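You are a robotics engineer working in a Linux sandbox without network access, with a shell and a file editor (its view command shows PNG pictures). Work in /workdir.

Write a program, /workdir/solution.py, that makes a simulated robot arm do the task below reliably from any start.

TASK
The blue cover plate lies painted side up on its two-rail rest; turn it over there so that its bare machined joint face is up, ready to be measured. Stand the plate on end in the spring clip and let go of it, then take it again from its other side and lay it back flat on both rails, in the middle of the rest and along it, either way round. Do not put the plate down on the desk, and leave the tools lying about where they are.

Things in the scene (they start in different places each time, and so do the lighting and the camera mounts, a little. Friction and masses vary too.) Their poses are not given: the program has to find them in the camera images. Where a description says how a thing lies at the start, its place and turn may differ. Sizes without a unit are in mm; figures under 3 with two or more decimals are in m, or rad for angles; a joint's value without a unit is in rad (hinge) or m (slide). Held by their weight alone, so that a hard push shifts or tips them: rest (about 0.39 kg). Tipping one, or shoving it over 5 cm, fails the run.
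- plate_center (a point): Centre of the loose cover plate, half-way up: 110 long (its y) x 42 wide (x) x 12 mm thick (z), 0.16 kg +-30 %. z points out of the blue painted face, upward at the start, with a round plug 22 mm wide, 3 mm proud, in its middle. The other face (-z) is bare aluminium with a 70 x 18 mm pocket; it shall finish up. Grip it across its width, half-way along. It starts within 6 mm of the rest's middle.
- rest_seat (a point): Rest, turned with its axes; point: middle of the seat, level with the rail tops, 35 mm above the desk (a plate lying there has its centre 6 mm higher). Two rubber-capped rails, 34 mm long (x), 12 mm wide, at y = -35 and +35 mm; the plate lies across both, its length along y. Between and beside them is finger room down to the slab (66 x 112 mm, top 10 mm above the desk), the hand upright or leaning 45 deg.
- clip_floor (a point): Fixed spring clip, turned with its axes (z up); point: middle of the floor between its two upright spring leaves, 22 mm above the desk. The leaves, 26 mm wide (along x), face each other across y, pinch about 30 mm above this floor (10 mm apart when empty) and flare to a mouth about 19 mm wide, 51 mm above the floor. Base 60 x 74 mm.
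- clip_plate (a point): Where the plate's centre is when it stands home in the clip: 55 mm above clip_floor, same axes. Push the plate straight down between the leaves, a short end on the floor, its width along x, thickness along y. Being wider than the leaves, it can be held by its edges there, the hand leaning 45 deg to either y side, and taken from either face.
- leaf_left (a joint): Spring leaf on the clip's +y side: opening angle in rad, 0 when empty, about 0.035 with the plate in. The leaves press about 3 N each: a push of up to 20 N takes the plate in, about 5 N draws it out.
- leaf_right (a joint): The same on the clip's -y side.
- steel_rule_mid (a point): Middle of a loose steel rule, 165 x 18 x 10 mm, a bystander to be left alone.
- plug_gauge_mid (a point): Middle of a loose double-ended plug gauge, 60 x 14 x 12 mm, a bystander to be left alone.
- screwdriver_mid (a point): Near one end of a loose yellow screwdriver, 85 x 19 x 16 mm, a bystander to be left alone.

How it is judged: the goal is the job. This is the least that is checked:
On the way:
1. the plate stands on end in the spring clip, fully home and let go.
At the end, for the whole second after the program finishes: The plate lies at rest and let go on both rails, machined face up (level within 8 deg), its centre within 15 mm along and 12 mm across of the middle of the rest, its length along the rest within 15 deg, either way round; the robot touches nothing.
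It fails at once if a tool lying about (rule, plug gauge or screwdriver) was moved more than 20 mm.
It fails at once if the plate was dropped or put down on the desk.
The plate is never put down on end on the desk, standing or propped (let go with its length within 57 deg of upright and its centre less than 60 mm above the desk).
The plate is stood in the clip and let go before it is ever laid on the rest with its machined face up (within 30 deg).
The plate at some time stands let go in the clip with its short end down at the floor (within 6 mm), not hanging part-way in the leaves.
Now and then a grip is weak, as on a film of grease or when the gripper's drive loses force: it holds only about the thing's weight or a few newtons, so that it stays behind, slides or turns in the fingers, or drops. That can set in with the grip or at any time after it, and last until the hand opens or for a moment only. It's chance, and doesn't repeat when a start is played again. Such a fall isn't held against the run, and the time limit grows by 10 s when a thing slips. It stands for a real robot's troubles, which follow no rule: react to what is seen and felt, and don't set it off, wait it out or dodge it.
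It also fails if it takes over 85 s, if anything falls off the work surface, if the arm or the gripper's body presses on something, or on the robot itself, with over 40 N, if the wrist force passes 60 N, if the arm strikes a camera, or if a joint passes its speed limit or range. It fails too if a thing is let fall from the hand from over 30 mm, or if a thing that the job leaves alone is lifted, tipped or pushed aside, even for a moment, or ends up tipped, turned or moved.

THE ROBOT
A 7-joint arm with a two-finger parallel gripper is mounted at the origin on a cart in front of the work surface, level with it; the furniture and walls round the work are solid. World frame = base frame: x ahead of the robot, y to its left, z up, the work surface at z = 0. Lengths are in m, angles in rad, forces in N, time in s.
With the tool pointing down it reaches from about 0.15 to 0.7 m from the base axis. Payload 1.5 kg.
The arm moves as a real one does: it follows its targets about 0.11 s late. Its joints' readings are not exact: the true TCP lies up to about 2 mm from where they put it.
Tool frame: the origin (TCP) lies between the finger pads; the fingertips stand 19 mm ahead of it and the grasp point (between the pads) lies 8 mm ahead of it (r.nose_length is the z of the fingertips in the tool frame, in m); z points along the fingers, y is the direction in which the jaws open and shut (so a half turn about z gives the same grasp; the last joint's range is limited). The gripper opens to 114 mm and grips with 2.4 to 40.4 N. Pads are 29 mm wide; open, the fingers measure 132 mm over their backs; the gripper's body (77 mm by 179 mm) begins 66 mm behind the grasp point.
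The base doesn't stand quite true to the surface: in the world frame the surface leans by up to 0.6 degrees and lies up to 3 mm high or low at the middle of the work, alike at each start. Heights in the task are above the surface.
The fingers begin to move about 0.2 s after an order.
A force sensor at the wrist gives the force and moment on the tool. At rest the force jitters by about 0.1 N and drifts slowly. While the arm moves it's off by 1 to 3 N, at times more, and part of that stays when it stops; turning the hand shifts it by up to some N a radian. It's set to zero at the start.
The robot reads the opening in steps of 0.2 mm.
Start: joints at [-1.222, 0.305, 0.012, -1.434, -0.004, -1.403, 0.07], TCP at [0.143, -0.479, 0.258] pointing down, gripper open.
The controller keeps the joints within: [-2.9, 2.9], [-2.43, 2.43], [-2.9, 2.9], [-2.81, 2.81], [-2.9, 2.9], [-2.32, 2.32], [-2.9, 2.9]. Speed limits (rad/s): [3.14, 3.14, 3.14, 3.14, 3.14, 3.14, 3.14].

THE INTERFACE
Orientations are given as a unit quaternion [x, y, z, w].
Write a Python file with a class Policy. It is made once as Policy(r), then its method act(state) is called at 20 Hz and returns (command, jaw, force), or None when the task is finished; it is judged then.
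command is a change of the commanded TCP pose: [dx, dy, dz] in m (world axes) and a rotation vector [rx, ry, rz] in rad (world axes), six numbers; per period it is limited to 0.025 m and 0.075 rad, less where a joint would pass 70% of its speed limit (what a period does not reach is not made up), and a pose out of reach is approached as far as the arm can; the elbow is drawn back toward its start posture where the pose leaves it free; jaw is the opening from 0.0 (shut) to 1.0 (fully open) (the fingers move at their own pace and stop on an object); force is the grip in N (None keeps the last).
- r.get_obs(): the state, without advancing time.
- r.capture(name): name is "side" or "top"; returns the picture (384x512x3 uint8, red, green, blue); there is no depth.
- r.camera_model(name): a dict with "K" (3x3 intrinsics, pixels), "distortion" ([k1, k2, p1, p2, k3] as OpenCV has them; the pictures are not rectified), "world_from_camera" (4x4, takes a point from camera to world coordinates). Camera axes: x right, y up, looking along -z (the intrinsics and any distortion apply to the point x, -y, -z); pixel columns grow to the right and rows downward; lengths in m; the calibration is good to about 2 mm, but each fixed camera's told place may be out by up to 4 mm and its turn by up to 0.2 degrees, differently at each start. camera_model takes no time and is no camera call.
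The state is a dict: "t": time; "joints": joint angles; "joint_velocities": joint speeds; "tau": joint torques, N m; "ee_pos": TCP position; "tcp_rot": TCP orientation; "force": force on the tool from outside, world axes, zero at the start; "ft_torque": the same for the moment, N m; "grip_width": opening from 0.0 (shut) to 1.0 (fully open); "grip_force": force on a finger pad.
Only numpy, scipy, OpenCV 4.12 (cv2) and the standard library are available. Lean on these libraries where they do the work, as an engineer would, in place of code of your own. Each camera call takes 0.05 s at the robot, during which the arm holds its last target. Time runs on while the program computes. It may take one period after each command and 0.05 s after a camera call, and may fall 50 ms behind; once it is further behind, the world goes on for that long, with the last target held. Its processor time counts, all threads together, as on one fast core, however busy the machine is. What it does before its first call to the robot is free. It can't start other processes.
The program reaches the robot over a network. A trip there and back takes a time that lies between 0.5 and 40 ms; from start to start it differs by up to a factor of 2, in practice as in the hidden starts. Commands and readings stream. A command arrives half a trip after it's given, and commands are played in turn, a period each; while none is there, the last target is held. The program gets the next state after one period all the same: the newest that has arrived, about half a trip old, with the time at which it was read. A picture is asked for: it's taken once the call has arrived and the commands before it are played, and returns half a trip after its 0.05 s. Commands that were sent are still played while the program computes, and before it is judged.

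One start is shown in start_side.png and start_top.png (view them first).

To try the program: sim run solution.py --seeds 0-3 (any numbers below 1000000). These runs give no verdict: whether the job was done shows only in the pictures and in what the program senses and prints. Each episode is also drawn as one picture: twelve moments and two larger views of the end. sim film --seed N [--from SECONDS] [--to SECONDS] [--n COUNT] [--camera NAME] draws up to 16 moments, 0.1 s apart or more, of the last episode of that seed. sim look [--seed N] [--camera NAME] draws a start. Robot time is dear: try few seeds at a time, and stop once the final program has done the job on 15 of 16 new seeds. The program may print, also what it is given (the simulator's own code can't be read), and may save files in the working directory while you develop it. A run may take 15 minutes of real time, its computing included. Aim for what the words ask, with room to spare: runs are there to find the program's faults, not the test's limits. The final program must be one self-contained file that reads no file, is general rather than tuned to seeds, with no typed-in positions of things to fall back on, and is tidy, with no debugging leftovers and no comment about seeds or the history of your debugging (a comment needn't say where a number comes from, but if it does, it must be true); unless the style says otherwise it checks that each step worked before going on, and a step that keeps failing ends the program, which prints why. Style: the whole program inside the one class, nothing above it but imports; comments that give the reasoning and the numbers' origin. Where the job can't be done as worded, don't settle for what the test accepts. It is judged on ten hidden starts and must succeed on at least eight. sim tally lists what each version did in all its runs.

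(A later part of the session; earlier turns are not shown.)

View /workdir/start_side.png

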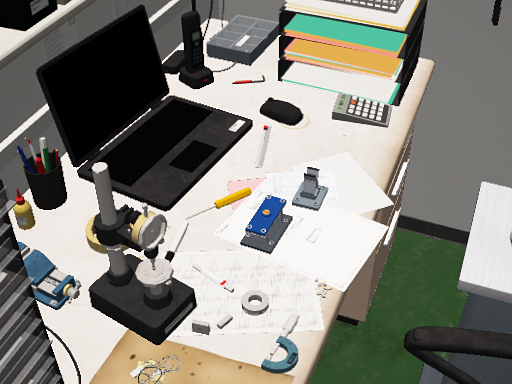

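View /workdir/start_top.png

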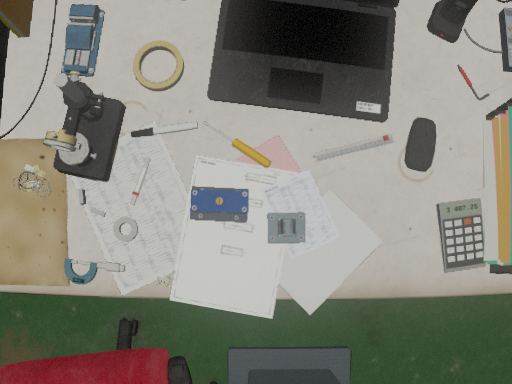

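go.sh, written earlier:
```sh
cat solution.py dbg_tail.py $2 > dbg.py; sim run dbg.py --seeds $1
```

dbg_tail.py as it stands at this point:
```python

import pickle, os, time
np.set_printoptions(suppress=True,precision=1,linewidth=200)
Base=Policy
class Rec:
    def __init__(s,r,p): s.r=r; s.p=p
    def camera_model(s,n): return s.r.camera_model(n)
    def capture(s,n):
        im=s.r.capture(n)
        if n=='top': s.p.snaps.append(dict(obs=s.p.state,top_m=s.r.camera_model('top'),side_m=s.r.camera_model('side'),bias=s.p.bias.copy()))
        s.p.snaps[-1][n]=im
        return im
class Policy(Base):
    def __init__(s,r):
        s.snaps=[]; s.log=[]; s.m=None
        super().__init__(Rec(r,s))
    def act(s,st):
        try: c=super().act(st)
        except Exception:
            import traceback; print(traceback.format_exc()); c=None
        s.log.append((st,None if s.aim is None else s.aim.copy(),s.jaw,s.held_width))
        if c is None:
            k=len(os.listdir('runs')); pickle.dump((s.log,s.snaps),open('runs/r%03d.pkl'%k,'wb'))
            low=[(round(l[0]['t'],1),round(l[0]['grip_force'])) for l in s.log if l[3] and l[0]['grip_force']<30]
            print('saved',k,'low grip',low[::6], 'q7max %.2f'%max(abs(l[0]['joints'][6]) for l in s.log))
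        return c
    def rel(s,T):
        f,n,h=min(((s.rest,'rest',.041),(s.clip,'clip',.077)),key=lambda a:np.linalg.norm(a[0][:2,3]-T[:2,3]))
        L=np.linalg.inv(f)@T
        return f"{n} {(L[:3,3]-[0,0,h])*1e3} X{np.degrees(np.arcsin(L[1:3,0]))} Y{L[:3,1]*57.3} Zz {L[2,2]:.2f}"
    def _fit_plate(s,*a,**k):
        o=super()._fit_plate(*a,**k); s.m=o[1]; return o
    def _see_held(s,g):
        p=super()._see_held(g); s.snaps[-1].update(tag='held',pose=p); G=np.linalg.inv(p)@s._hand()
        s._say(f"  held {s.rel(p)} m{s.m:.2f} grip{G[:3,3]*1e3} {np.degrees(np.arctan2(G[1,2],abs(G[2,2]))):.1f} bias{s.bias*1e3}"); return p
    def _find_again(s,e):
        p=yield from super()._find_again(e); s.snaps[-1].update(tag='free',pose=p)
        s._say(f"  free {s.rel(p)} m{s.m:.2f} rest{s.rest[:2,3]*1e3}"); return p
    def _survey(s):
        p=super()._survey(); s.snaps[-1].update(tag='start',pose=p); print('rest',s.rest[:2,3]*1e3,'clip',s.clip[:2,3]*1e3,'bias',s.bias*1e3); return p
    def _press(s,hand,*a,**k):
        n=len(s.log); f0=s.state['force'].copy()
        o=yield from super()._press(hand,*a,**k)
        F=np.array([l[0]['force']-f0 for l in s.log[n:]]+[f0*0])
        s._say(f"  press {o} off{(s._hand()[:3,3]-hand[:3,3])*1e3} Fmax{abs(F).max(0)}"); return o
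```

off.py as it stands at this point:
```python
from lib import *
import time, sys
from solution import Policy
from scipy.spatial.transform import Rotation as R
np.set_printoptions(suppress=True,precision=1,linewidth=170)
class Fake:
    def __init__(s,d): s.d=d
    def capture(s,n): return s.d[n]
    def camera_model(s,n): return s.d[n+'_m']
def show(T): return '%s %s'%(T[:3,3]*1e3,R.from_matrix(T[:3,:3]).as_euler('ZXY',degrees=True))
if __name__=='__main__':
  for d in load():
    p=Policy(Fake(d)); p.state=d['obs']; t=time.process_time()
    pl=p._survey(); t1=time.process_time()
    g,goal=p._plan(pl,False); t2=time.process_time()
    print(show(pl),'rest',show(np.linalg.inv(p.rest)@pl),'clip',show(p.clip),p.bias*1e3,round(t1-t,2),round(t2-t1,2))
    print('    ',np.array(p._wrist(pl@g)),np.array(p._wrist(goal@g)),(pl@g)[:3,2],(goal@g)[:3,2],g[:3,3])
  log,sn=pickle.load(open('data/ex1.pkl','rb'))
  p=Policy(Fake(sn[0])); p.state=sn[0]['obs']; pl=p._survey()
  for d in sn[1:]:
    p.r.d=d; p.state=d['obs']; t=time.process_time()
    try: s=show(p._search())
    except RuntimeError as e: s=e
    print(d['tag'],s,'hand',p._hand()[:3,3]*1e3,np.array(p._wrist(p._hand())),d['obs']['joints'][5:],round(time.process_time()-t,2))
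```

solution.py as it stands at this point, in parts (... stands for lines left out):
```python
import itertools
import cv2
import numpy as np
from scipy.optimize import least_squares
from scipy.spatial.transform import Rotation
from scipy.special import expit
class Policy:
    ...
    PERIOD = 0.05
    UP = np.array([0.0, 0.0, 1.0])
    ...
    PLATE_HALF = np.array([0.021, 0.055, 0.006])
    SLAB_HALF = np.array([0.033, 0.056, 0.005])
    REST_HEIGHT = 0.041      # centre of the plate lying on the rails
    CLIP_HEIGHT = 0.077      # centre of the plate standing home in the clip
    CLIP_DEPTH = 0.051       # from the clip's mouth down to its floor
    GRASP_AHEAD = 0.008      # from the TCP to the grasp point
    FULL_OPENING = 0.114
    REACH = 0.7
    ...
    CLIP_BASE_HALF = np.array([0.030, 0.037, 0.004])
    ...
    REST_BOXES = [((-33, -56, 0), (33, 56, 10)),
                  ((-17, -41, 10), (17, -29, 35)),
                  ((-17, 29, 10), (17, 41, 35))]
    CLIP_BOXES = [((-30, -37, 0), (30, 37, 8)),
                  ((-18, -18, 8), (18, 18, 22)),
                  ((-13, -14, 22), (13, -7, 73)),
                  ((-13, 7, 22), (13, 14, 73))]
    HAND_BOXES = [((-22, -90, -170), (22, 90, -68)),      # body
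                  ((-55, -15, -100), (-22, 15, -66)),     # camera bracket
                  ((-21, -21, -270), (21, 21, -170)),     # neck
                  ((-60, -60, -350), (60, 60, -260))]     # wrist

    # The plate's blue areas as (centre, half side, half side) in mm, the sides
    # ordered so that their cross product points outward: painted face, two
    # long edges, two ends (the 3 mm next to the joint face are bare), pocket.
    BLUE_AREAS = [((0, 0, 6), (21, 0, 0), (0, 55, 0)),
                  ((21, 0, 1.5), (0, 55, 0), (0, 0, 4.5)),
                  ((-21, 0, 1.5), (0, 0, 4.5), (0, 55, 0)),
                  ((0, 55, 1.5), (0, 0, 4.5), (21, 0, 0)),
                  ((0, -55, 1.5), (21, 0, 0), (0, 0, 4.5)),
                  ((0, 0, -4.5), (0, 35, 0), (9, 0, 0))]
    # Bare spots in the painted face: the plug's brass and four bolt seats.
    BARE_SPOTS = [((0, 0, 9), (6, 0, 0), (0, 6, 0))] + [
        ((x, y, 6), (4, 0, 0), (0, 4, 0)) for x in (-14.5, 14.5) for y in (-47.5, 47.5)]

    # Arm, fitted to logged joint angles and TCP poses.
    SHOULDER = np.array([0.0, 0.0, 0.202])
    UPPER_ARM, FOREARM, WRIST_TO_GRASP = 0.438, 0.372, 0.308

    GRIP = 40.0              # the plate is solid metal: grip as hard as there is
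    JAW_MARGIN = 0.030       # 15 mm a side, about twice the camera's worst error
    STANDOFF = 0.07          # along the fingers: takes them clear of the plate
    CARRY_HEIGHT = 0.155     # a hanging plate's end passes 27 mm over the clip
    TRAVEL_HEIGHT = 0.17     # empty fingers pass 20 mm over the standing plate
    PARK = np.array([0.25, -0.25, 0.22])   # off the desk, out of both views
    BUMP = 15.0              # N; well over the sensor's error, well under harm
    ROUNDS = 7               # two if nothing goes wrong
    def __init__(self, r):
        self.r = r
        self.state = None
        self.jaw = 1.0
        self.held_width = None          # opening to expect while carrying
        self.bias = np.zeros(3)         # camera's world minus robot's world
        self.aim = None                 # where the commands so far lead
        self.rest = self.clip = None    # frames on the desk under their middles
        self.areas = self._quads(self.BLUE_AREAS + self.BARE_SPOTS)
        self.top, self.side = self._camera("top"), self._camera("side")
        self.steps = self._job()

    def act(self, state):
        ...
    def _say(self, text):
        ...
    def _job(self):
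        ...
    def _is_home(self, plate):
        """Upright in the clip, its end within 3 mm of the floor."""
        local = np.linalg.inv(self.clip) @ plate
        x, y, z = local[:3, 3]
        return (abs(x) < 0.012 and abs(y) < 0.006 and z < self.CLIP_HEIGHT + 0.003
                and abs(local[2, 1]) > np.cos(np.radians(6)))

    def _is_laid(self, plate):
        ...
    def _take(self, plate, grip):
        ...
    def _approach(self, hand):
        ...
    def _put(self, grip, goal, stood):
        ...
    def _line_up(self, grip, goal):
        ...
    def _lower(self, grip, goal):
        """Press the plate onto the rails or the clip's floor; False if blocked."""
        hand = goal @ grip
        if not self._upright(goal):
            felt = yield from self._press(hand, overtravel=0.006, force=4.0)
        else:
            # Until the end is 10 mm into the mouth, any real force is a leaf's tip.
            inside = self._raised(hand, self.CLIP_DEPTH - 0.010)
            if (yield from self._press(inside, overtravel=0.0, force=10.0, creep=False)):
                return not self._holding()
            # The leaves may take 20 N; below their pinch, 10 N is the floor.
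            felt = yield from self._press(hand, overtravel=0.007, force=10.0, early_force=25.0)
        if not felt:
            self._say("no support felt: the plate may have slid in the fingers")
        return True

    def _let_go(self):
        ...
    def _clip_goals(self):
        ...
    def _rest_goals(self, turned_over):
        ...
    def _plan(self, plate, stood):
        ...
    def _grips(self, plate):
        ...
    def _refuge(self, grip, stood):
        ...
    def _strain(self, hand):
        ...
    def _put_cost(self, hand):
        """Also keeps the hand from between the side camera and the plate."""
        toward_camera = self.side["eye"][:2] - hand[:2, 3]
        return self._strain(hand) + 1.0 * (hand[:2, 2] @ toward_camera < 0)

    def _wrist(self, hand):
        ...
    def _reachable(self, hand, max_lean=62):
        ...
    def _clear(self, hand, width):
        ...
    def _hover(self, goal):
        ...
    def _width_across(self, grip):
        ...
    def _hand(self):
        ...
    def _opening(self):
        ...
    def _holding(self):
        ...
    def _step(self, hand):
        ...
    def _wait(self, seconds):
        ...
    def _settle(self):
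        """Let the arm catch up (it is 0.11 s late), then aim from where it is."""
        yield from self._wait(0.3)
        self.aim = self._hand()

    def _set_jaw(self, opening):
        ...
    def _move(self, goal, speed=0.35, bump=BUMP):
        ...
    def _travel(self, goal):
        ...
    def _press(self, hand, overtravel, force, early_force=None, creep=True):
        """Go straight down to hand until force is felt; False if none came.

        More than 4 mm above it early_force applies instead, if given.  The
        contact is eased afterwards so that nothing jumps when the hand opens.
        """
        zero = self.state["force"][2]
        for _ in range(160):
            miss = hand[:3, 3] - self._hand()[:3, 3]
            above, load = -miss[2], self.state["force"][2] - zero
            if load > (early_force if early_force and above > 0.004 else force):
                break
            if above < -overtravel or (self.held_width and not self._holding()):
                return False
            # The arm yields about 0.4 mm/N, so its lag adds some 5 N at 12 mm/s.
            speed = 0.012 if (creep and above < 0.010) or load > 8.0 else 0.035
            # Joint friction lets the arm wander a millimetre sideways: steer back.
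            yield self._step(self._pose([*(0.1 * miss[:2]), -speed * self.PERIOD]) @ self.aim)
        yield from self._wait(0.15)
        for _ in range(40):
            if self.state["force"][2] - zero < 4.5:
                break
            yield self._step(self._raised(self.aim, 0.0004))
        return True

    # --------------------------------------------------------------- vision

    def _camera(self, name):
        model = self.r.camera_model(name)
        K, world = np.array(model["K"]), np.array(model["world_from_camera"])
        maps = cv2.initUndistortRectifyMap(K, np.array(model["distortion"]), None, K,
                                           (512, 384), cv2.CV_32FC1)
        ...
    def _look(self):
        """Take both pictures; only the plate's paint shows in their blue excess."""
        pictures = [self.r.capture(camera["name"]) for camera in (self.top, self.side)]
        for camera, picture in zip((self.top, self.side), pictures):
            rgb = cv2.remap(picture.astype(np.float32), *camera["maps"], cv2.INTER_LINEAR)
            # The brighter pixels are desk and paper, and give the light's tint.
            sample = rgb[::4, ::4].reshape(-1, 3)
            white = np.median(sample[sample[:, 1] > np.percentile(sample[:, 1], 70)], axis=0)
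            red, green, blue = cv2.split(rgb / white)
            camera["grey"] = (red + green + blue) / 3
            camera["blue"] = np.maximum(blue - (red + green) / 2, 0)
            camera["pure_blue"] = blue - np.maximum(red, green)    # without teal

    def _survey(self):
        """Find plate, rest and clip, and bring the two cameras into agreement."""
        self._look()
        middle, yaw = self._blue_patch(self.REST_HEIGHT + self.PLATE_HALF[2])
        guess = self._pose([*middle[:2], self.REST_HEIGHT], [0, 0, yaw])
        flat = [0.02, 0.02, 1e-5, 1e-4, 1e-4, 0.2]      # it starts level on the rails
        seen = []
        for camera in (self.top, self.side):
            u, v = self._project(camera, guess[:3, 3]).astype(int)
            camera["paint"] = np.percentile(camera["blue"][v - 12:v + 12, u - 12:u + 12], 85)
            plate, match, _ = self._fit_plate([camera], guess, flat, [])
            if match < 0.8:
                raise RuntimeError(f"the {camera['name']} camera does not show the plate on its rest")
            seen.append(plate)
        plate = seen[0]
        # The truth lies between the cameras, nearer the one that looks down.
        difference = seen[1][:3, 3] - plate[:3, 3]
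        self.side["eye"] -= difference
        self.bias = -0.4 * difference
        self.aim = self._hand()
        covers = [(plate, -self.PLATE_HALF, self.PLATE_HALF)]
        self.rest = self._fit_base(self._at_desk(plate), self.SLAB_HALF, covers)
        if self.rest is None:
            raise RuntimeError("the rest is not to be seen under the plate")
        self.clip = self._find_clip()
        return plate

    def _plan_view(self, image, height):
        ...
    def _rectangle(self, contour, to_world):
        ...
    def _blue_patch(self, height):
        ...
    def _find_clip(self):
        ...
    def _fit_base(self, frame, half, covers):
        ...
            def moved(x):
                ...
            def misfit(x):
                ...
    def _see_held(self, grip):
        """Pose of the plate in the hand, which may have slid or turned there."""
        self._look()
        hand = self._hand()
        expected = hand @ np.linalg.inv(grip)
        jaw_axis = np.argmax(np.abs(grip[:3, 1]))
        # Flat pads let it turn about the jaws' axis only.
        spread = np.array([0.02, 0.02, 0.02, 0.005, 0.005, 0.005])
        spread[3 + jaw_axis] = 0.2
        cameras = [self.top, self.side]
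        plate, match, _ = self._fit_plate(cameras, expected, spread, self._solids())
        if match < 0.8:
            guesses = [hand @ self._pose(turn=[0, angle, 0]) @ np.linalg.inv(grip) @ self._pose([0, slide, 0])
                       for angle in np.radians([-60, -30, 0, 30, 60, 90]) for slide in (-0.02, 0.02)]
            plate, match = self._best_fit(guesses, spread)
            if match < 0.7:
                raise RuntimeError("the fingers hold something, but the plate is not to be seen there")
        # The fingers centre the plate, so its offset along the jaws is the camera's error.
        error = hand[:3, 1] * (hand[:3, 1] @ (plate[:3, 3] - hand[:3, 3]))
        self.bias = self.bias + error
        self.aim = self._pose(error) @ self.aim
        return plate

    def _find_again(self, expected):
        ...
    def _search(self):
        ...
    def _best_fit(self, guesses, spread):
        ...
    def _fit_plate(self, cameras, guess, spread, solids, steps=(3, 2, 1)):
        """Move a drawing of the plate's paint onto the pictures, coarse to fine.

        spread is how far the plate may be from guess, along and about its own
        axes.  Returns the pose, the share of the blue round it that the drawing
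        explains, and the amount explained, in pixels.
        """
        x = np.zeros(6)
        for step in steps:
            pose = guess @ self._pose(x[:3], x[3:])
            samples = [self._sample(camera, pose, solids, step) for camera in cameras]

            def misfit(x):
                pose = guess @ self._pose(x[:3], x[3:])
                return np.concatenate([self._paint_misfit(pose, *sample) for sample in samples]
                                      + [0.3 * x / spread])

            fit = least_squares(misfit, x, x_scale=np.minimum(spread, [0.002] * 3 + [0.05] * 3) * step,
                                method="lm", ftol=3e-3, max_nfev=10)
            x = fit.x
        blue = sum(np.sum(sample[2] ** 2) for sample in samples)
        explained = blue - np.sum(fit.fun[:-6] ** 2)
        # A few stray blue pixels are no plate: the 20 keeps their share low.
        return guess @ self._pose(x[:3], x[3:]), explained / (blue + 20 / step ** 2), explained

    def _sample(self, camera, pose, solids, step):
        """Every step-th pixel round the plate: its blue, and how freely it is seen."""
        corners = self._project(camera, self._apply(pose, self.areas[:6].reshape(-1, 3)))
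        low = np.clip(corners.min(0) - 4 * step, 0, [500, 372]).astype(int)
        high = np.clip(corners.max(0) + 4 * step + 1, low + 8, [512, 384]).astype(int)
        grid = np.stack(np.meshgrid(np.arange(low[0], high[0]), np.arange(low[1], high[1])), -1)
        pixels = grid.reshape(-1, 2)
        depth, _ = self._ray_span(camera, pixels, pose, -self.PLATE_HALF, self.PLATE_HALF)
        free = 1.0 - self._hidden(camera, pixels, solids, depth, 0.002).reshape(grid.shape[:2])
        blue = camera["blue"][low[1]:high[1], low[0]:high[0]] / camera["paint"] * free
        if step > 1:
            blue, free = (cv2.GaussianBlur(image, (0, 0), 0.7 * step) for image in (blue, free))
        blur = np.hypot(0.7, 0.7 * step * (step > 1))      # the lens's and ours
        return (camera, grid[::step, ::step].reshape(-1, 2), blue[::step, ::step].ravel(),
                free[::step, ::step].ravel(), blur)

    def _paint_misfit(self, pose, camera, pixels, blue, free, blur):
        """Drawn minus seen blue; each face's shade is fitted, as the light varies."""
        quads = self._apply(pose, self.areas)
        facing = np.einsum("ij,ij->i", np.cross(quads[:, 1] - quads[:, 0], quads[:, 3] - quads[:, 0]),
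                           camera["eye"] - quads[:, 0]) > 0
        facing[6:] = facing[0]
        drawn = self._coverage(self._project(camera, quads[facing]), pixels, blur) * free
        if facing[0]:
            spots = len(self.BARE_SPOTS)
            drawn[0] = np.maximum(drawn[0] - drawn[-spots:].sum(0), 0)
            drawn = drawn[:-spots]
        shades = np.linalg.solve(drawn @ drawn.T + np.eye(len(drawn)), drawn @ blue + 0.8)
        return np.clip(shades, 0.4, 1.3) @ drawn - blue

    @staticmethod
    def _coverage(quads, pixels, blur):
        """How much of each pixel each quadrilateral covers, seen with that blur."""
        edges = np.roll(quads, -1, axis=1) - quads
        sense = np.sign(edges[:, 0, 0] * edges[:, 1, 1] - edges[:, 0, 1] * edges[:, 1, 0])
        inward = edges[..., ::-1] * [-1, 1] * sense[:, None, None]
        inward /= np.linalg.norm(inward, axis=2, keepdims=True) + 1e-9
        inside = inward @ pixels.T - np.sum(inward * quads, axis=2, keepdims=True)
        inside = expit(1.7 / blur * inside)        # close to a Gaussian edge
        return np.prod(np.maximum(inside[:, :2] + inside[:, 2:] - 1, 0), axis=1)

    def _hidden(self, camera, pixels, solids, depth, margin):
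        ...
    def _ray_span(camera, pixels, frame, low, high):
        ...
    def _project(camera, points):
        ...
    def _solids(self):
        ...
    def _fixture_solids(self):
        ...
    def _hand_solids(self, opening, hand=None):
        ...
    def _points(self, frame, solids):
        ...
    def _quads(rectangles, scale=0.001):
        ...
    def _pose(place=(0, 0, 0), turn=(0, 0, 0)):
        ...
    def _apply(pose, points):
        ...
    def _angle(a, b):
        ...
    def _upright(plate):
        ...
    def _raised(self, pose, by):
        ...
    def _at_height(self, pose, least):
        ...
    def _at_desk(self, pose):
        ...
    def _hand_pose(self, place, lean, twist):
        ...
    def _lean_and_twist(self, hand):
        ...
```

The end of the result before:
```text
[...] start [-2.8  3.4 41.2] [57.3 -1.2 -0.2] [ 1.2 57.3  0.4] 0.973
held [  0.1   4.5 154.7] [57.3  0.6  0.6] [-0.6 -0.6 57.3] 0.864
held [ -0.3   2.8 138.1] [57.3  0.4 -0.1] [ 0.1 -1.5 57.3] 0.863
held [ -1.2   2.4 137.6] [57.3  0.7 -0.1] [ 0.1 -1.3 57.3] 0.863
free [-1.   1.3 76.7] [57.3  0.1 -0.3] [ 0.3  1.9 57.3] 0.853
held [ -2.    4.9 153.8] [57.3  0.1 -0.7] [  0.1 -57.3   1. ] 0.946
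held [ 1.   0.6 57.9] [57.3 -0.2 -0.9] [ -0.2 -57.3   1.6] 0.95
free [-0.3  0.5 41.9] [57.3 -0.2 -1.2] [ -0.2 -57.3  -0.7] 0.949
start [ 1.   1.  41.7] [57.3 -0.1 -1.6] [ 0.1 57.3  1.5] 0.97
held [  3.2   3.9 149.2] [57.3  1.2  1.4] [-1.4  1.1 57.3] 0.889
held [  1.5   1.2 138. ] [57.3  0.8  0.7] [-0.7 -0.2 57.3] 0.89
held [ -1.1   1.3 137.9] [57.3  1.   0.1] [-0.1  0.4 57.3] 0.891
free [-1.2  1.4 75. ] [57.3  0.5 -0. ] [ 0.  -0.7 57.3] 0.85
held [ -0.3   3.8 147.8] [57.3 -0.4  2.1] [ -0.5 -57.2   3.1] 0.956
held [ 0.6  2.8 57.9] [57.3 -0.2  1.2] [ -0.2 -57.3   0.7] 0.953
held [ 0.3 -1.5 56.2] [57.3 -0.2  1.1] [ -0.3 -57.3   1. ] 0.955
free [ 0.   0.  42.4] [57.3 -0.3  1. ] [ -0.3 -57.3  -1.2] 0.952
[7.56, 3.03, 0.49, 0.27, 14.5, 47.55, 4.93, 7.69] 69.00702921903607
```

```bash
cd /workdir; cat >> cal.py <<'E'
rows=[]
for I in [items[i] for i in (0,3,4,11,12)]:
    p=I[0];d=p.r.d;row=[]
    for c in (p.top,p.side):
        u,v=p._project(c,I[1][:3,3]).astype(int)
        s=p._sample(c,I[1],p._solids(),1); res=p._paint_misfit(I[1],*s); print(np.sum(res**2),np.sum(s[2]**2))
        im=cv2.remap(d[c['name']],*c['maps'],cv2.INTER_LINEAR)[...,::-1]
        e=np.zeros((384,512,3),np.uint8)+100; e[s[1][:,1],s[1][:,0]]=np.clip(np.stack([200-res*300,200-abs(res)*300,200+res*300],1)*(0.4+.6*s[3][:,None]),0,255)
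        for a in(im,e): row.append(cv2.resize(a[v-36:v+36,u-36:u+36],None,fx=5,fy=5,interpolation=cv2.INTER_NEAREST))
    rows.append(np.hstack(row))
cv2.imwrite('pics/o.png',np.vstack(rows))
E
python3 -W ignore cal.py | tail -10; cat > tr.py <<'E'
import pickle,sys,numpy as np
np.set_printoptions(suppress=True,precision=1)
log,sn=pickle.load(open(sys.argv[1],'rb'))
for st,aim,jaw,hw in log[::int(sys.argv[4])]:
    if float(sys.argv[2])<st['t']<float(sys.argv[3]): print(round(st['t'],2),st['ee_pos']*1e3,aim[:3,3]*1e3,st['force'],round(st['grip_width']*114,1),round(st['grip_force'],1))
E
python3 tr.py runs/r000.pkl 10 16.6 3;  python3 tr.py runs/r001.pkl 9.5 16 3
```

View /workdir/pics/o.png

```text
7.45587807781615 1018.6180460321677
13.66586567782632 492.5613744844189
2.8793969869548004 92.77254477678045
3.8848935937385196 82.05586175774354
2.0691062289355733 85.85432742830636
3.5067145572935616 68.80841620046883
0.8995888345208769 78.50929307756459
4.729117880066421 137.24448672434073
0.8725504442555265 68.32482341950956
5.669798590709802 89.42958478306745
10.12 [508.9 215.4 162.3] [503.1 236.5 155. ] [-0.6  1.3 -1. ] 41.7 40.0
10.28 [507.9 223.  162.2] [503.1 236.5 155. ] [-0.8  0.5 -1.2] 41.7 40.0
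10.43 [506.1 227.9 161.8] [503.7 235.3 154.9] [-0.9  1.1 -1.1] 41.7 40.0
10.76 [505.2 230.4 160.7] [503.5 233.8 144. ] [-1.   1.  -1.1] 41.7 40.0
10.91 [504.5 230.2 152.5] [503.5 233.2 139.7] [-0.6  1.3 -1. ] 41.7 40.0
11.06 [505.  227.2 145. ] [503.5 233.2 139.7] [-1.4  1.1 -1.5] 41.7 40.0
11.21 [505.6 227.3 144.7] [503.2 234.8 139.2] [-0.7  0.8 -1. ] 41.7 40.0
11.54 [504.8 228.5 144.4] [503.4 234.1 139.4] [-0.9  0.9 -1.2] 41.7 40.0
11.69 [504.8 227.7 143.9] [503.4 234.1 139.4] [-1.1  0.9 -1.6] 41.7 40.0
11.84 [504.7 227.3 143.7] [502.5 234.9 136.4] [-1.1  0.7 -1.1] 41.7 40.0
12.18 [504.5 227.  143.5] [502.9 234.9 131.1] [-1.2  0.9 -1.3] 41.7 40.0
12.32 [506.5 226.9 142.1] [502.8 234.8 125.9] [-0.7  0.8 -1.2] 41.7 40.0
12.47 [506.8 226.8 136.5] [502.3 234.8 120.6] [-1.2  1.  -1.1] 41.7 40.0
12.62 [506.5 226.  130.7] [502.1 234.9 115.4] [-1.1  0.2  0.6] 41.7 40.0
12.78 [506.  225.  124.2] [501.8 235.6 110.1] [-1.2  0.8  0.2] 41.7 40.0
12.93 [506.2 224.5 118.5] [501.6 236.3 104.9] [-0.2 -2.   0.7] 41.7 40.0
13.07 [506.  226.  114.7] [501.4 236.7  99.6] [-0.9 -4.2  6.8] 41.7 40.0
13.22 [507.1 225.5 108.2] [501.1 236.8  95.5] [ 1.4 -3.6 -1.2] 41.7 40.0
13.38 [504.9 226.1 102.9] [501.2 237.   90.3] [-0.2 -3.6 -0.1] 41.7 40.0
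13.53 [504.6 226.9  97.9] [501.5 237.1  85. ] [-0.3 -4.1 -0.5] 41.7 40.0
13.68 [504.7 227.1  92.6] [501.7 237.   80.9] [-0.3 -4.3 -0.1] 41.7 40.0
13.82 [504.9 227.   87.8] [501.9 237.   79.1] [-0. -4. -1.] 41.7 40.0
13.97 [505.1 227.1  85.5] [502.  236.9  77.3] [-0.2 -4.1 -0.3] 41.7 40.0
14.12 [505.2 227.2  83.8] [502.1 236.8  75.5] [-0.3 -3.9 -0.3] 41.7 40.0
14.28 [505.3 227.4  82.5] [502.2 236.6  73.7] [-0.5 -4.7  1.9] 41.7 40.0
14.43 [505.3 228.1  82.4] [502.3 236.3  71.9] [-0.9 -5.9  5.9] 41.7 40.0
14.57 [505.4 228.5  82.3] [502.3 236.   70.7] [-1.6 -7.6 10.8] 41.7 40.0
14.72 [505.3 228.5  82.2] [502.3 236.   71.1] [-1.2 -8.6 13.4] 41.7 40.0
14.88 [505.3 228.5  82.2] [502.3 236.   72.3] [-1.1 -8.4 13.3] 41.7 40.0
15.03 [505.3 228.5  82.2] [502.3 236.   73.5] [-1.  -8.2 13. ] 41.7 40.0
15.18 [505.4 228.4  82.2] [502.3 236.   74.7] [-1.  -7.8 12.9] 41.7 40.0
15.32 [505.4 228.4  82.3] [502.3 236.   75.9] [-0.4 -7.2 11.8] 41.7 40.0
15.47 [505.4 228.3  82.3] [502.3 236.   77.1] [-0.1 -6.2  9.4] 41.7 40.0
15.62 [505.4 228.3  82.3] [502.3 236.   78.3] [ 0.4 -4.8  6.2] 41.7 40.0
15.78 [505.4 228.3  82.4] [502.3 236.   78.7] [ 0.9 -3.8  3.6] 41.7 40.0
15.93 [505.4 228.3  82.4] [502.3 236.   78.7] [ 1.  -3.5  2.7] 41.7 40.0
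16.07 [502.3 232.1  83.2] [502.3 236.   78.7] [-0.8  0.9  0.3] 49.4 0.0
16.23 [501.3 232.9  83.8] [502.3 236.   78.7] [-1.8  1.1  0.7] 66.0 0.0
16.38 [502.5 231.2  84.7] [502.3 236.   78.7] [-0.8  0.9  0.8] 71.8 0.0
16.52 [503.5 230.2  85.3] [502.3 236.   78.7] [-1.1  1.   0.2] 71.9 0.0
9.64 [516.8  32.2 160.1] [521.1  41.8 155. ] [-0.1 -1.2 -1.9] 41.7 40.0
9.79 [519.5  36.9 161. ] [521.1  41.8 155. ] [-0.6  0.  -1.8] 41.7 40.0
10.11 [520.7  41.1 161. ] [523.1  39.5 151.6] [-0.6  0.1 -2.1] 41.7 40.0
10.26 [521.6  41.6 159.4] [520.8  37.5 144.4] [-0.6 -0.5 -1.2] 41.7 40.0
10.41 [519.4  38.3 151.7] [520.8  37.5 144.4] [-1.  -0.1 -2.6] 41.7 40.0
10.56 [518.7  35.3 150. ] [520.8  37.5 144.4] [-0.5  0.2 -1.7] 41.7 40.0
10.88 [518.   38.8 149.6] [520.9  37.5 144.8] [-0.6  0.  -1.8] 41.7 40.0
11.03 [516.9  38.  148.6] [520.9  37.5 144.8] [-0.6 -0.  -1.6] 41.7 40.0
11.18 [516.4  37.6 148.2] [520.9  37.5 144.8] [-0.5  0.1 -1.8] 41.7 40.0
11.49 [516.1  37.3 149.6] [520.3  38.9 137.5] [-0.7 -0.  -1.6] 41.7 40.0
11.64 [516.5  37.1 148.1] [520.6  38.7 132.2] [-0.7  0.4 -1.9] 41.7 40.0
11.79 [516.9  36.9 143.3] [520.6  38.7 127. ] [-0.6  0.2 -1.3] 41.7 40.0
11.94 [516.9  36.8 136.9] [520.7  38.6 121.7] [-0.3 -0.1 -1.5] 41.7 40.0
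12.09 [516.9  36.8 130.9] [520.7  38.6 116.5] [-0.7  0.3 -1.9] 41.7 40.0
12.24 [517.   36.1 125.4] [520.7  38.7 111.2] [-0.2 -0.5 -1.8] 41.7 40.0
12.39 [517.   34.7 119.8] [520.7  39.2 106. ] [-0.9 -1.2 -0.6] 41.7 40.0
12.54 [517.8  34.7 116.6] [520.6  39.9 100.7] [-1.2 -2.5  4.7] 41.7 40.0
12.69 [516.9  35.4 108.6] [520.5  40.4  95.5] [-0.8 -3.3 -0.5] 41.7 40.0
12.84 [516.5  36.  103. ] [520.7  40.7  90.2] [-0.7 -3.5 -0.7] 41.7 40.0
12.99 [516.7  37.2  98.3] [520.8  40.6  85. ] [-0.8 -4.6 -0.6] 41.7 40.0
13.14 [517.   37.8  93.4] [520.8  40.4  83.2] [-0.8 -4.6 -0.7] 41.7 40.0
13.29 [517.   38.1  90.9] [520.9  40.   81.4] [-0.9 -4.4 -0.7] 41.7 40.0
13.44 [517.1  38.1  89.2] [520.9  39.6  79.6] [-1.1 -4.8 -0.9] 41.7 40.0
13.59 [517.3  38.   87.6] [520.8  39.2  77.8] [-1.4 -5.  -1.1] 41.7 40.0
13.74 [517.2  37.7  85.8] [520.8  38.8  76. ] [-0.9 -4.7 -1.3] 41.7 40.0
13.89 [517.3  37.8  85.7] [520.7  38.5  74.2] [-1.7 -5.7  4.1] 41.7 40.0
14.04 [517.4  37.9  85.6] [520.6  38.2  72.4] [-2.4 -6.1  7.8] 41.7 40.0
14.19 [517.6  38.   85.5] [520.6  38.2  72.4] [-2.5 -6.7 11.2] 41.7 40.0
14.34 [517.6  38.   85.5] [520.6  38.2  73.6] [-2.4 -6.4 10.7] 41.7 40.0
14.49 [517.6  38.   85.5] [520.6  38.2  74.8] [-2.2 -6.5 10.8] 41.7 40.0
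14.64 [517.6  38.   85.6] [520.6  38.2  76. ] [-2.4 -6.3 10.6] 41.7 40.0
14.79 [517.6  38.   85.6] [520.6  38.2  77.2] [-2.4 -6.6 10.5] 41.7 40.0
14.94 [517.6  38.   85.6] [520.6  38.2  78.4] [-1.7 -5.9  8.7] 41.7 40.0
15.09 [517.6  38.   85.6] [520.6  38.2  79.6] [-1.5 -4.9  6. ] 41.7 40.0
15.24 [517.5  38.   85.7] [520.6  38.2  80.8] [-0.6 -4.   3.2] 41.7 40.0
15.39 [517.2  37.   85.8] [520.6  38.2  80.8] [-0.1 -3.7 -0.2] 41.7 40.0
15.54 [516.3  36.6  86.2] [520.6  38.2  80.8] [-0.2 -4.6 -3.6] 42.1 0.0
15.69 [515.7  44.3  89.7] [520.6  38.2  80.8] [-0.4  1.6  1. ] 55.7 0.0
15.84 [516.2  38.7  88.7] [520.6  38.2  80.8] [-0.6 -0.   0.3] 70.2 0.0
15.99 [516.3  37.9  88.5] [520.6  38.2  80.8] [-0.7  0.3  0.3] 71.9 0.0
```

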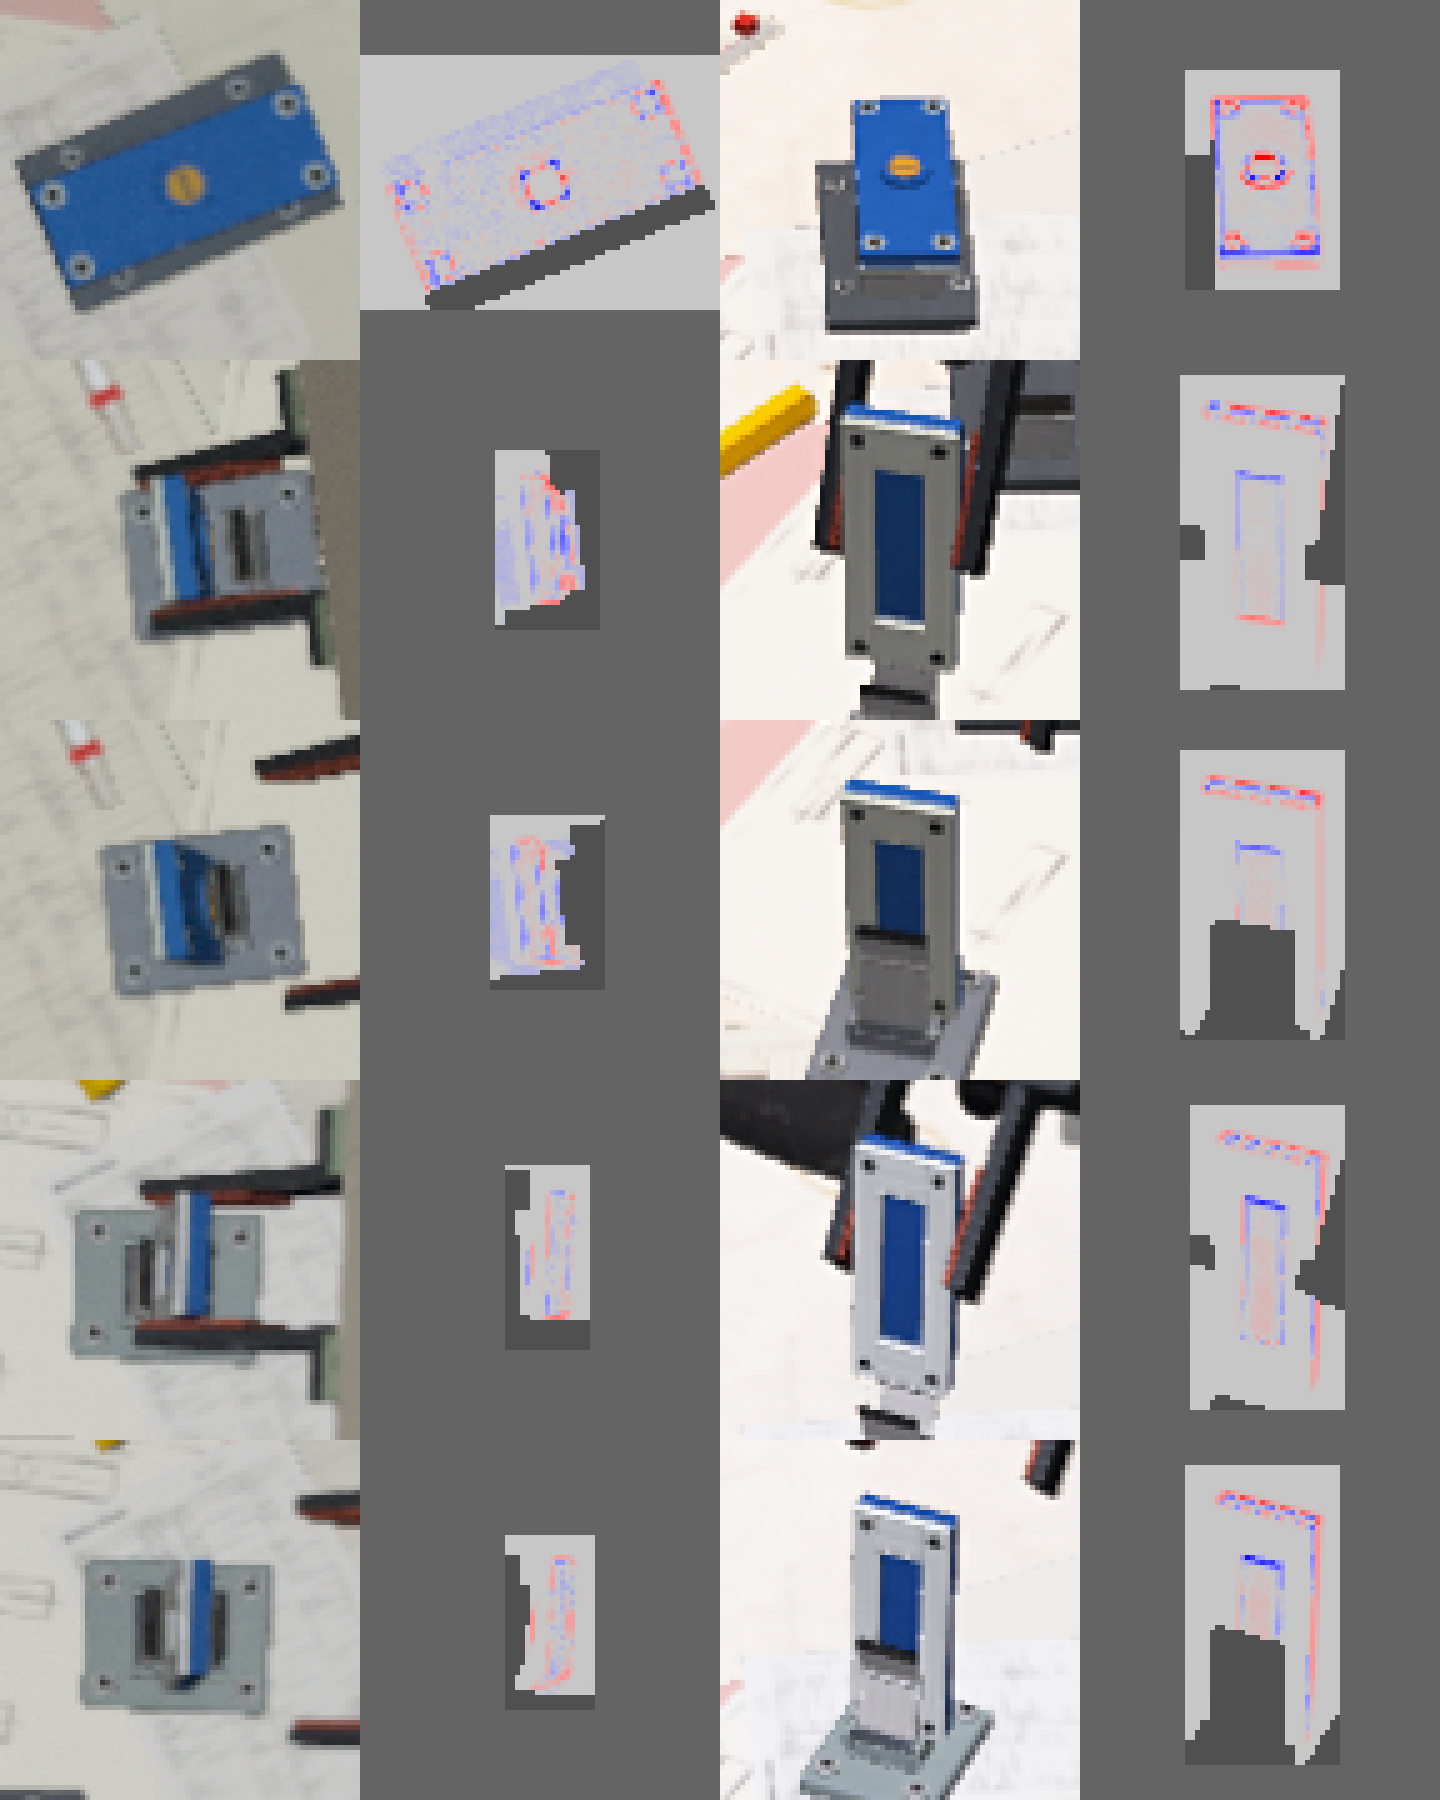

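```bash
cd /workdir; cat > ed.py <<'E'
def edit(pairs,f='solution.py'):
    s=open(f).read()
    for a,b in pairs:
        assert s.count(a)==1,(s.count(a),a)
        s=s.replace(a,b)
    open(f,'w').write(s)
def between(a,b,f='solution.py'):
    s=open(f).read(); i=s.index(a); return s[i:s.index(b,i)]
E
python3 - <<'E'
from ed import *
edit([
(between("    # The plate's blue areas","    # Arm, fitted"),'''    # The plate's looks, fitted to pictures of it, as rectangles (centre, half
    # side, half side) in mm whose sides' cross product points outward.  Blue:
    # the painted face, and the edges and ends to 7.6 mm from it.
    PAINT = [((0, 0, 6), (21, 0, 0), (0, 55, 0)),
             ((21, 0, 2.2), (0, 55, 0), (0, 0, 3.8)),
             ((-21, 0, 2.2), (0, 0, 3.8), (0, 55, 0)),
             ((0, 55, 2.2), (0, 0, 3.8), (21, 0, 0)),
             ((0, -55, 2.2), (21, 0, 0), (0, 0, 3.8))]
    # The pocket's floor is blue too, and is seen through the pocket's rim.
    POCKET = [((0, 0, z), (0, 35, 0), (9, 0, 0)) for z in (-3, -6)]
    # Bare spots in the painted face: the plug's brass and four bolt seats.
    SPOTS = [((0, 0, 9), (7.7, 0, 0), (0, 7.7, 0))] + [
        ((x, y, 6), (4.9, 0, 0), (0, 4.9, 0)) for x in (-14.5, 14.5) for y in (-47.5, 47.5)]

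'''),
("self._quads(self.BLUE_AREAS + self.BARE_SPOTS)","self._quads(self.PAINT + self.POCKET + self.SPOTS)"),
('''        blue = camera["blue"][low[1]:high[1], low[0]:high[0]] / camera["paint"] * free
''','''        blue = camera["blue"][low[1]:high[1], low[0]:high[0]] / camera["paint"]
        blue = np.maximum(blue - 0.15, 0) / 0.85 * free     # grey metal is faintly blue
'''),
("blur = np.hypot(0.7, 0.7","blur = np.hypot(0.5, 0.7"),
(between("        facing[6:] = facing[0]","        shades = np"),'''        facing[5], facing[7:] = facing[6], facing[0]
        # The bright surroundings eat about a quarter of a pixel into the blue.
        drawn = self._coverage(self._project(camera, quads[facing]), pixels, blur, inset=0.27) * free
        if facing[0]:
            drawn, spots = np.split(drawn, [-len(self.SPOTS)])
            drawn[0] = np.maximum(drawn[0] - spots.sum(0), 0)
        if facing[6]:
            drawn = np.vstack([drawn[:-2], drawn[-2:].min(0)])
'''),
("np.clip(shades, 0.4, 1.3)","np.clip(shades, 0.3, 1.3)"),
("def _coverage(quads, pixels, blur):","def _coverage(quads, pixels, blur, inset=0.0):"),
("expit(1.7 / blur * inside) ","expit(1.7 / blur * (inside - inset)) "),
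("the 20 keeps","the 10 keeps"),("blue + 20 / step","blue + 10 / step"),
(between('        """Let the arm catch up','        self.aim = self._hand()'),'''        """Let the arm catch up and come to rest, then aim from where it is."""
        yield from self._wait(0.2)
        for _ in range(8):
            before = self._hand()
            yield from self._wait(0.1)
            if np.linalg.norm(self._hand()[:3, 3] - before[:3, 3]) < 0.0005:
                break
'''),
('''        for camera, picture in zip(''','''        self.state = self.r.get_obs()        # the arm as it was in the pictures
        for camera, picture in zip('''),
('''        self.bias = self.bias + error
        self.aim = self._pose(error) @ self.aim
''','''        self.bias = self.bias + error
        self.aim = self._hand()
'''),
(between('        zero = self.state["force"][2]','    # --------------------------------------------------------------- vision'),'''        zero = np.array(self.state["force"])

        def give_way():
            """Sideways step that sheds side load, beyond the 1 N the sensor may be out."""
            side = (self.state["force"] - zero)[:2]
            return 0.00012 * (side - np.clip(side, -1.0, 1.0))

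        for _ in range(160):
            miss = hand[:3, 3] - self._hand()[:3, 3]
            above, load = -miss[2], self.state["force"][2] - zero[2]
            if load > (early_force if early_force and above > 0.004 else force):
                break
            if above < -overtravel or (self.held_width and not self._holding()):
                return False
            # The arm yields about 0.4 mm/N, so its lag adds some 5 N at 12 mm/s.
            speed = 0.012 if (creep and above < 0.010) or load > 8.0 else 0.035
            # Joint friction lets the arm wander a millimetre sideways: steer back.
            sideways = 0.1 * miss[:2] + give_way()
            yield self._step(self._pose([*sideways, -speed * self.PERIOD]) @ self.aim)
        for _ in range(40):
            yield self._step(self._pose([*give_way(), 0.0004]) @ self.aim)
            if self.state["force"][2] - zero[2] < 0.7 * force:
                break
        return True

'''),
('''        """Also keeps the hand from between the side camera and the plate."""
        toward_camera = self.side["eye"][:2] - hand[:2, 3]
        return self._strain(hand) + 1.0 * (hand[:2, 2] @ toward_camera < 0)
''','''        """Also lets both cameras see the plate.

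        For that the hand leans well over, away from the side camera, with its
        bracket (on its -x side) underneath.
        """
        toward_camera = self.side["eye"][:2] - hand[:2, 3]
        return (self._strain(hand) + 3.0 * (hand[2, 2] < -np.cos(np.radians(35)))
                + 1.5 * (hand[:2, 2] @ toward_camera < 0) + 0.3 * (hand[2, 0] < 0))
'''),
('''        if not felt:
            self._say("no support felt: the plate may have slid in the fingers")
        return True
''','''        if not felt:
            self._say("no support felt: the plate may have slid in the fingers")
        return not felt or self._hand()[2, 3] - hand[2, 3] < 0.008
'''),
("abs(y) < 0.006 and z <","abs(y) < 0.008 and z <"),
("> np.cos(np.radians(6)))\n\n    def _is_laid","> np.cos(np.radians(8)))\n\n    def _is_laid"),
])
edit([("    def camera_model(s,n): return s.r.camera_model(n)\n","""    def camera_model(s,n): return s.r.camera_model(n)
    def get_obs(s):
        o=s.r.get_obs(); s.p.snaps[-1]['obs']=o; return o
"""),("        if c is None:\n","        if st['t']>92: c=None\n        if c is None or (st['t']>83 and not hasattr(s,'sv')):\n            s.sv=1\n")],'dbg_tail.py')
edit([("    def capture(s,n)","    def get_obs(s): return s.d['obs']\n    def capture(s,n)")],'off.py')
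E
sh go.sh 0,3,4,5
```

```text
seed 0: ran (33.01 s, 0.62 s of it while the program computed)
  peaks (forces smoothed over 0.04 s; joint_speed as a share of its limit): {'wrist_N': 11.67, 'joint_speed': 0.46}
  printed:
    rest [487.9 127.6] clip [514.4 -16.1] bias [ 3.1 -4.2  0. ]
     11.3 s:   held clip [ 1.8  4.  74.9] X[0.  0.4] Y[-0.4  0.9 57.3] Zz 0.02 m0.91 grip[0.  3.6 5.1] -44.1 bias[ 3.8 -4.   0. ]
     12.4 s:   held clip [-0.5  0.1 60.1] X[0.1 0. ] Y[-0.  -0.1 57.3] Zz -0.00 m0.91 grip[0.  3.8 4.6] -44.1 bias[ 3.9 -3.9 -0. ]
     13.1 s:   press False off[-0.1  0.  -1.6] Fmax[0.6 0.6 0.6]
     15.7 s:   press True off[-0.1 -1.1 -2.5] Fmax[ 1.6  4.2 12.6]
     17.9 s:   free clip [-0.2 -1.3 -2. ] X[-0.1  0.4] Y[-0.4 -0.8 57.3] Zz -0.01 m0.89 rest[487.9 127.5]
     17.9 s: the plate stands home in the clip, let go
     26.5 s:   held rest [ -2.1   6.6 113.6] X[0.6 0.3] Y[  0.6 -57.2  -2.5] Zz -1.00 m0.97 grip[-0.   4.3 -0.4] -42.5 bias[ 2.4 -3.8 -0. ]
     27.8 s:   held rest [ 1.2 -1.  15.5] X[-0.   0.1] Y[ -0.  -57.3  -0.2] Zz -1.00 m0.97 grip[-0.   3.7 -0.1] -42.4 bias[ 3.  -3.9 -0. ]
     29.5 s:   press True off[ 0.1 -0.2  1.6] Fmax[0.9 2.3 7.6]
     31.6 s:   free rest [-0.7 -0.9  1.4] X[ 0.4 -0.6] Y[  0.4 -57.3  -1. ] Zz -1.00 m0.96 rest[487.8 127.2]
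     31.6 s: the plate lies on the rest, machined face up
    saved 4 low grip [] q7max 2.27
seed 3: ran (33.18 s, 0.59 s of it while the program computed)
  peaks (forces smoothed over 0.04 s; joint_speed as a share of its limit): {'wrist_N': 11.14, 'joint_speed': 0.53}
  printed:
    rest [490.9 -31.6] clip [484.6 217.8] bias [-0.   0.3 -0. ]
     11.2 s:   held clip [ 1.2 -2.5 83.2] X[0.2 0.2] Y[-0.2 -0.3 57.3] Zz -0.00 m0.90 grip[-0.  -5.  -2.2] -45.3 bias[ 0.9  0.3 -0. ]
     12.1 s:   held clip [-0.2  0.7 61.2] X[0. 0.] Y[-0.  -0.2 57.3] Zz -0.00 m0.90 grip[-0.  -5.4 -1.2] -45.5 bias[0.7 0.3 0. ]
     12.8 s:   press False off[-0.2  0.3 -0.8] Fmax[0.4 0.5 0.6]
     15.5 s:   press True off[ 0.6  0.5 -1.4] Fmax[ 1.9  2.5 12.5]
     17.6 s:   free clip [ 0.6  1.3 -1.5] X[-0.2  0. ] Y[-0.  -1.9 57.3] Zz -0.03 m0.89 rest[490.9 -31.6]
     17.6 s: the plate stands home in the clip, let go
     26.4 s:   held rest [ -2.1  -2.5 118.2] X[0.2 0.2] Y[  0.2 -57.3   1. ] Zz -1.00 m0.97 grip[ 0. -4.  5.] -46.0 bias[-0.8  0.  -0. ]
     27.8 s:   held rest [ 0.2  0.8 16. ] X[0.2 0.1] Y[  0.2 -57.3  -0.1] Zz -1.00 m0.97 grip[ 0.  -3.7  5.2] -45.8 bias[-0.7  0.  -0. ]
     29.6 s:   press True off[-0.   0.3  0.4] Fmax[0.9 1.6 8.9]
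     31.8 s:   free rest [-0.5  0.2  0.4] X[0.4 0. ] Y[  0.4 -57.3  -0.1] Zz -1.00 m0.97 rest[491.  -31.5]
     31.8 s: the plate lies on the rest, machined face up
    saved 2 low grip [] q7max 2.34
seed 4: ran (33.54 s, 0.75 s of it while the program computed)
  peaks (forces smoothed over 0.04 s; joint_speed as a share of its limit): {'wrist_N': 10.9, 'joint_speed': 0.46}
  printed:
    rest [480.8 187.1] clip [545.5  -1.3] bias [-1.1  0.8  0. ]
     11.4 s:   held clip [-1.2  4.2 78.4] X[0.1 0.4] Y[-0.4  0.3 57.3] Zz 0.00 m0.89 grip[-0.   0.2  4.7] -44.7 bias[-3.6  0.8 -0. ]
     12.5 s:   held clip [-0.5 -0.7 59.7] X[0.1 0.1] Y[-0.1 -0.1 57.3] Zz -0.00 m0.89 grip[-0.   0.6  3.7] -44.8 bias[-3.2  0.8 -0. ]
     13.2 s:   press False off[-0.1 -0.1 -0.2] Fmax[0.5 0.5 0.6]
     16.0 s:   press True off[ 0.1 -0.1 -1.8] Fmax[ 1.   3.9 12.3]
     18.1 s:   free clip [-0.6  1.8 -1.4] X[-0.6  0.1] Y[-0.1 -2.5 57.2] Zz -0.04 m0.87 rest[480.8 186.9]
     18.1 s: the plate stands home in the clip, let go
     26.5 s:   held rest [  0.4   4.2 111.6] X[0.3 0.4] Y[  0.3 -57.3   1.1] Zz -1.00 m0.97 grip[ 0.   2.4 -2.1] -46.2 bias[-2.4  0.7 -0. ]
     28.2 s:   held rest [-0.3  1.9 16.4] X[0.1 0.1] Y[  0.1 -57.3  -0.2] Zz -1.00 m0.97 grip[-0.   3.7 -0.9] -46.0 bias[-2.6  0.7 -0. ]
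     30.0 s:   press True off[-0.1  0.2  1.6] Fmax[1.  2.  9.3]
     32.1 s:   free rest [-0.7 -0.7  1.1] X[-0.1  3.7] Y[ -0.1 -57.3  -0.5] Zz -1.00 m0.97 rest[480.8 186.9]
     32.1 s: the plate lies on the rest, machined face up
    saved 3 low grip [] q7max 2.20
seed 5: ran (34.45 s, 0.78 s of it while the program computed)
  peaks (forces smoothed over 0.04 s; joint_speed as a share of its limit): {'wrist_N': 10.57, 'joint_speed': 0.51}
  printed:
    rest [487.9 -74.1] clip [501.1 157.4] bias [ 0.2 -1.5  0. ]
     10.9 s:   held clip [-0.1  1.1 78.3] X[0.1 0.2] Y[-0.2  0.4 57.3] Zz 0.01 m0.88 grip[-0.  -0.1  2.6] -44.6 bias[-0.4 -1.4  0. ]
     11.8 s:   held clip [ 0.8 -1.4 61.1] X[-0.1  0.1] Y[-0.1  0.5 57.3] Zz 0.01 m0.88 grip[-0.  -0.3  2.3] -44.1 bias[-0.1 -1.4 -0. ]
     12.4 s:   held clip [-0.3  1.3 61. ] X[0.3 0.1] Y[-0.1  0.  57.3] Zz 0.00 m0.88 grip[-0.  -0.3  2.4] -44.0 bias[ 0.  -1.5 -0. ]
     13.1 s:   held clip [-0.6  1.2 61.2] X[0.2 0.1] Y[-0.1 -0.1 57.3] Zz -0.00 m0.88 grip[-0.  -0.5  2.8] -44.2 bias[-0.1 -1.4  0. ]
     14.0 s:   press False off[ 0.3 -1.1 -0. ] Fmax[0.4 0.4 0.5]
     16.6 s:   press True off[-0.  -1.2  0.1] Fmax[ 1.6  4.5 11.1]
     18.6 s:   free clip [-0.5 -1.7  0.1] X[0.1 0.1] Y[-0.1 -0.4 57.3] Zz -0.01 m0.87 rest[487.9 -74.1]
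     18.6 s: the plate stands home in the clip, let go
     27.9 s:   held rest [  0.4   3.1 114.8] X[0.2 0. ] Y[  0.2 -57.3  -1.3] Zz -1.00 m0.97 grip[-0.   3.6  1.9] -43.6 bias[-0.6 -1.5  0. ]
     29.1 s:   held rest [-0.3  0.8 15.7] X[0.1 0.1] Y[  0.1 -57.3  -0.2] Zz -1.00 m0.97 grip[-0.   4.   2.2] -43.5 bias[-0.6 -1.5  0. ]
     30.9 s:   press True off[-0.   0.3  0.8] Fmax[1.  1.6 8.1]
     33.0 s:   free rest [-0.5 -0.   0.8] X[0.4 1.6] Y[  0.4 -57.3  -0.3] Zz -1.00 m0.97 rest[488.  -73.9]
     33.0 s: the plate lies on the rest, machined face up
    saved 5 low grip [] q7max 2.31
seed 0 drawn, picture: /workdir/pics/film_21_0.png
seed 3 drawn, picture: /workdir/pics/film_21_3.png
seed 4 drawn, picture: /workdir/pics/film_21_4.png
seed 5 drawn, picture: /workdir/pics/film_21_5.png
4 run
```

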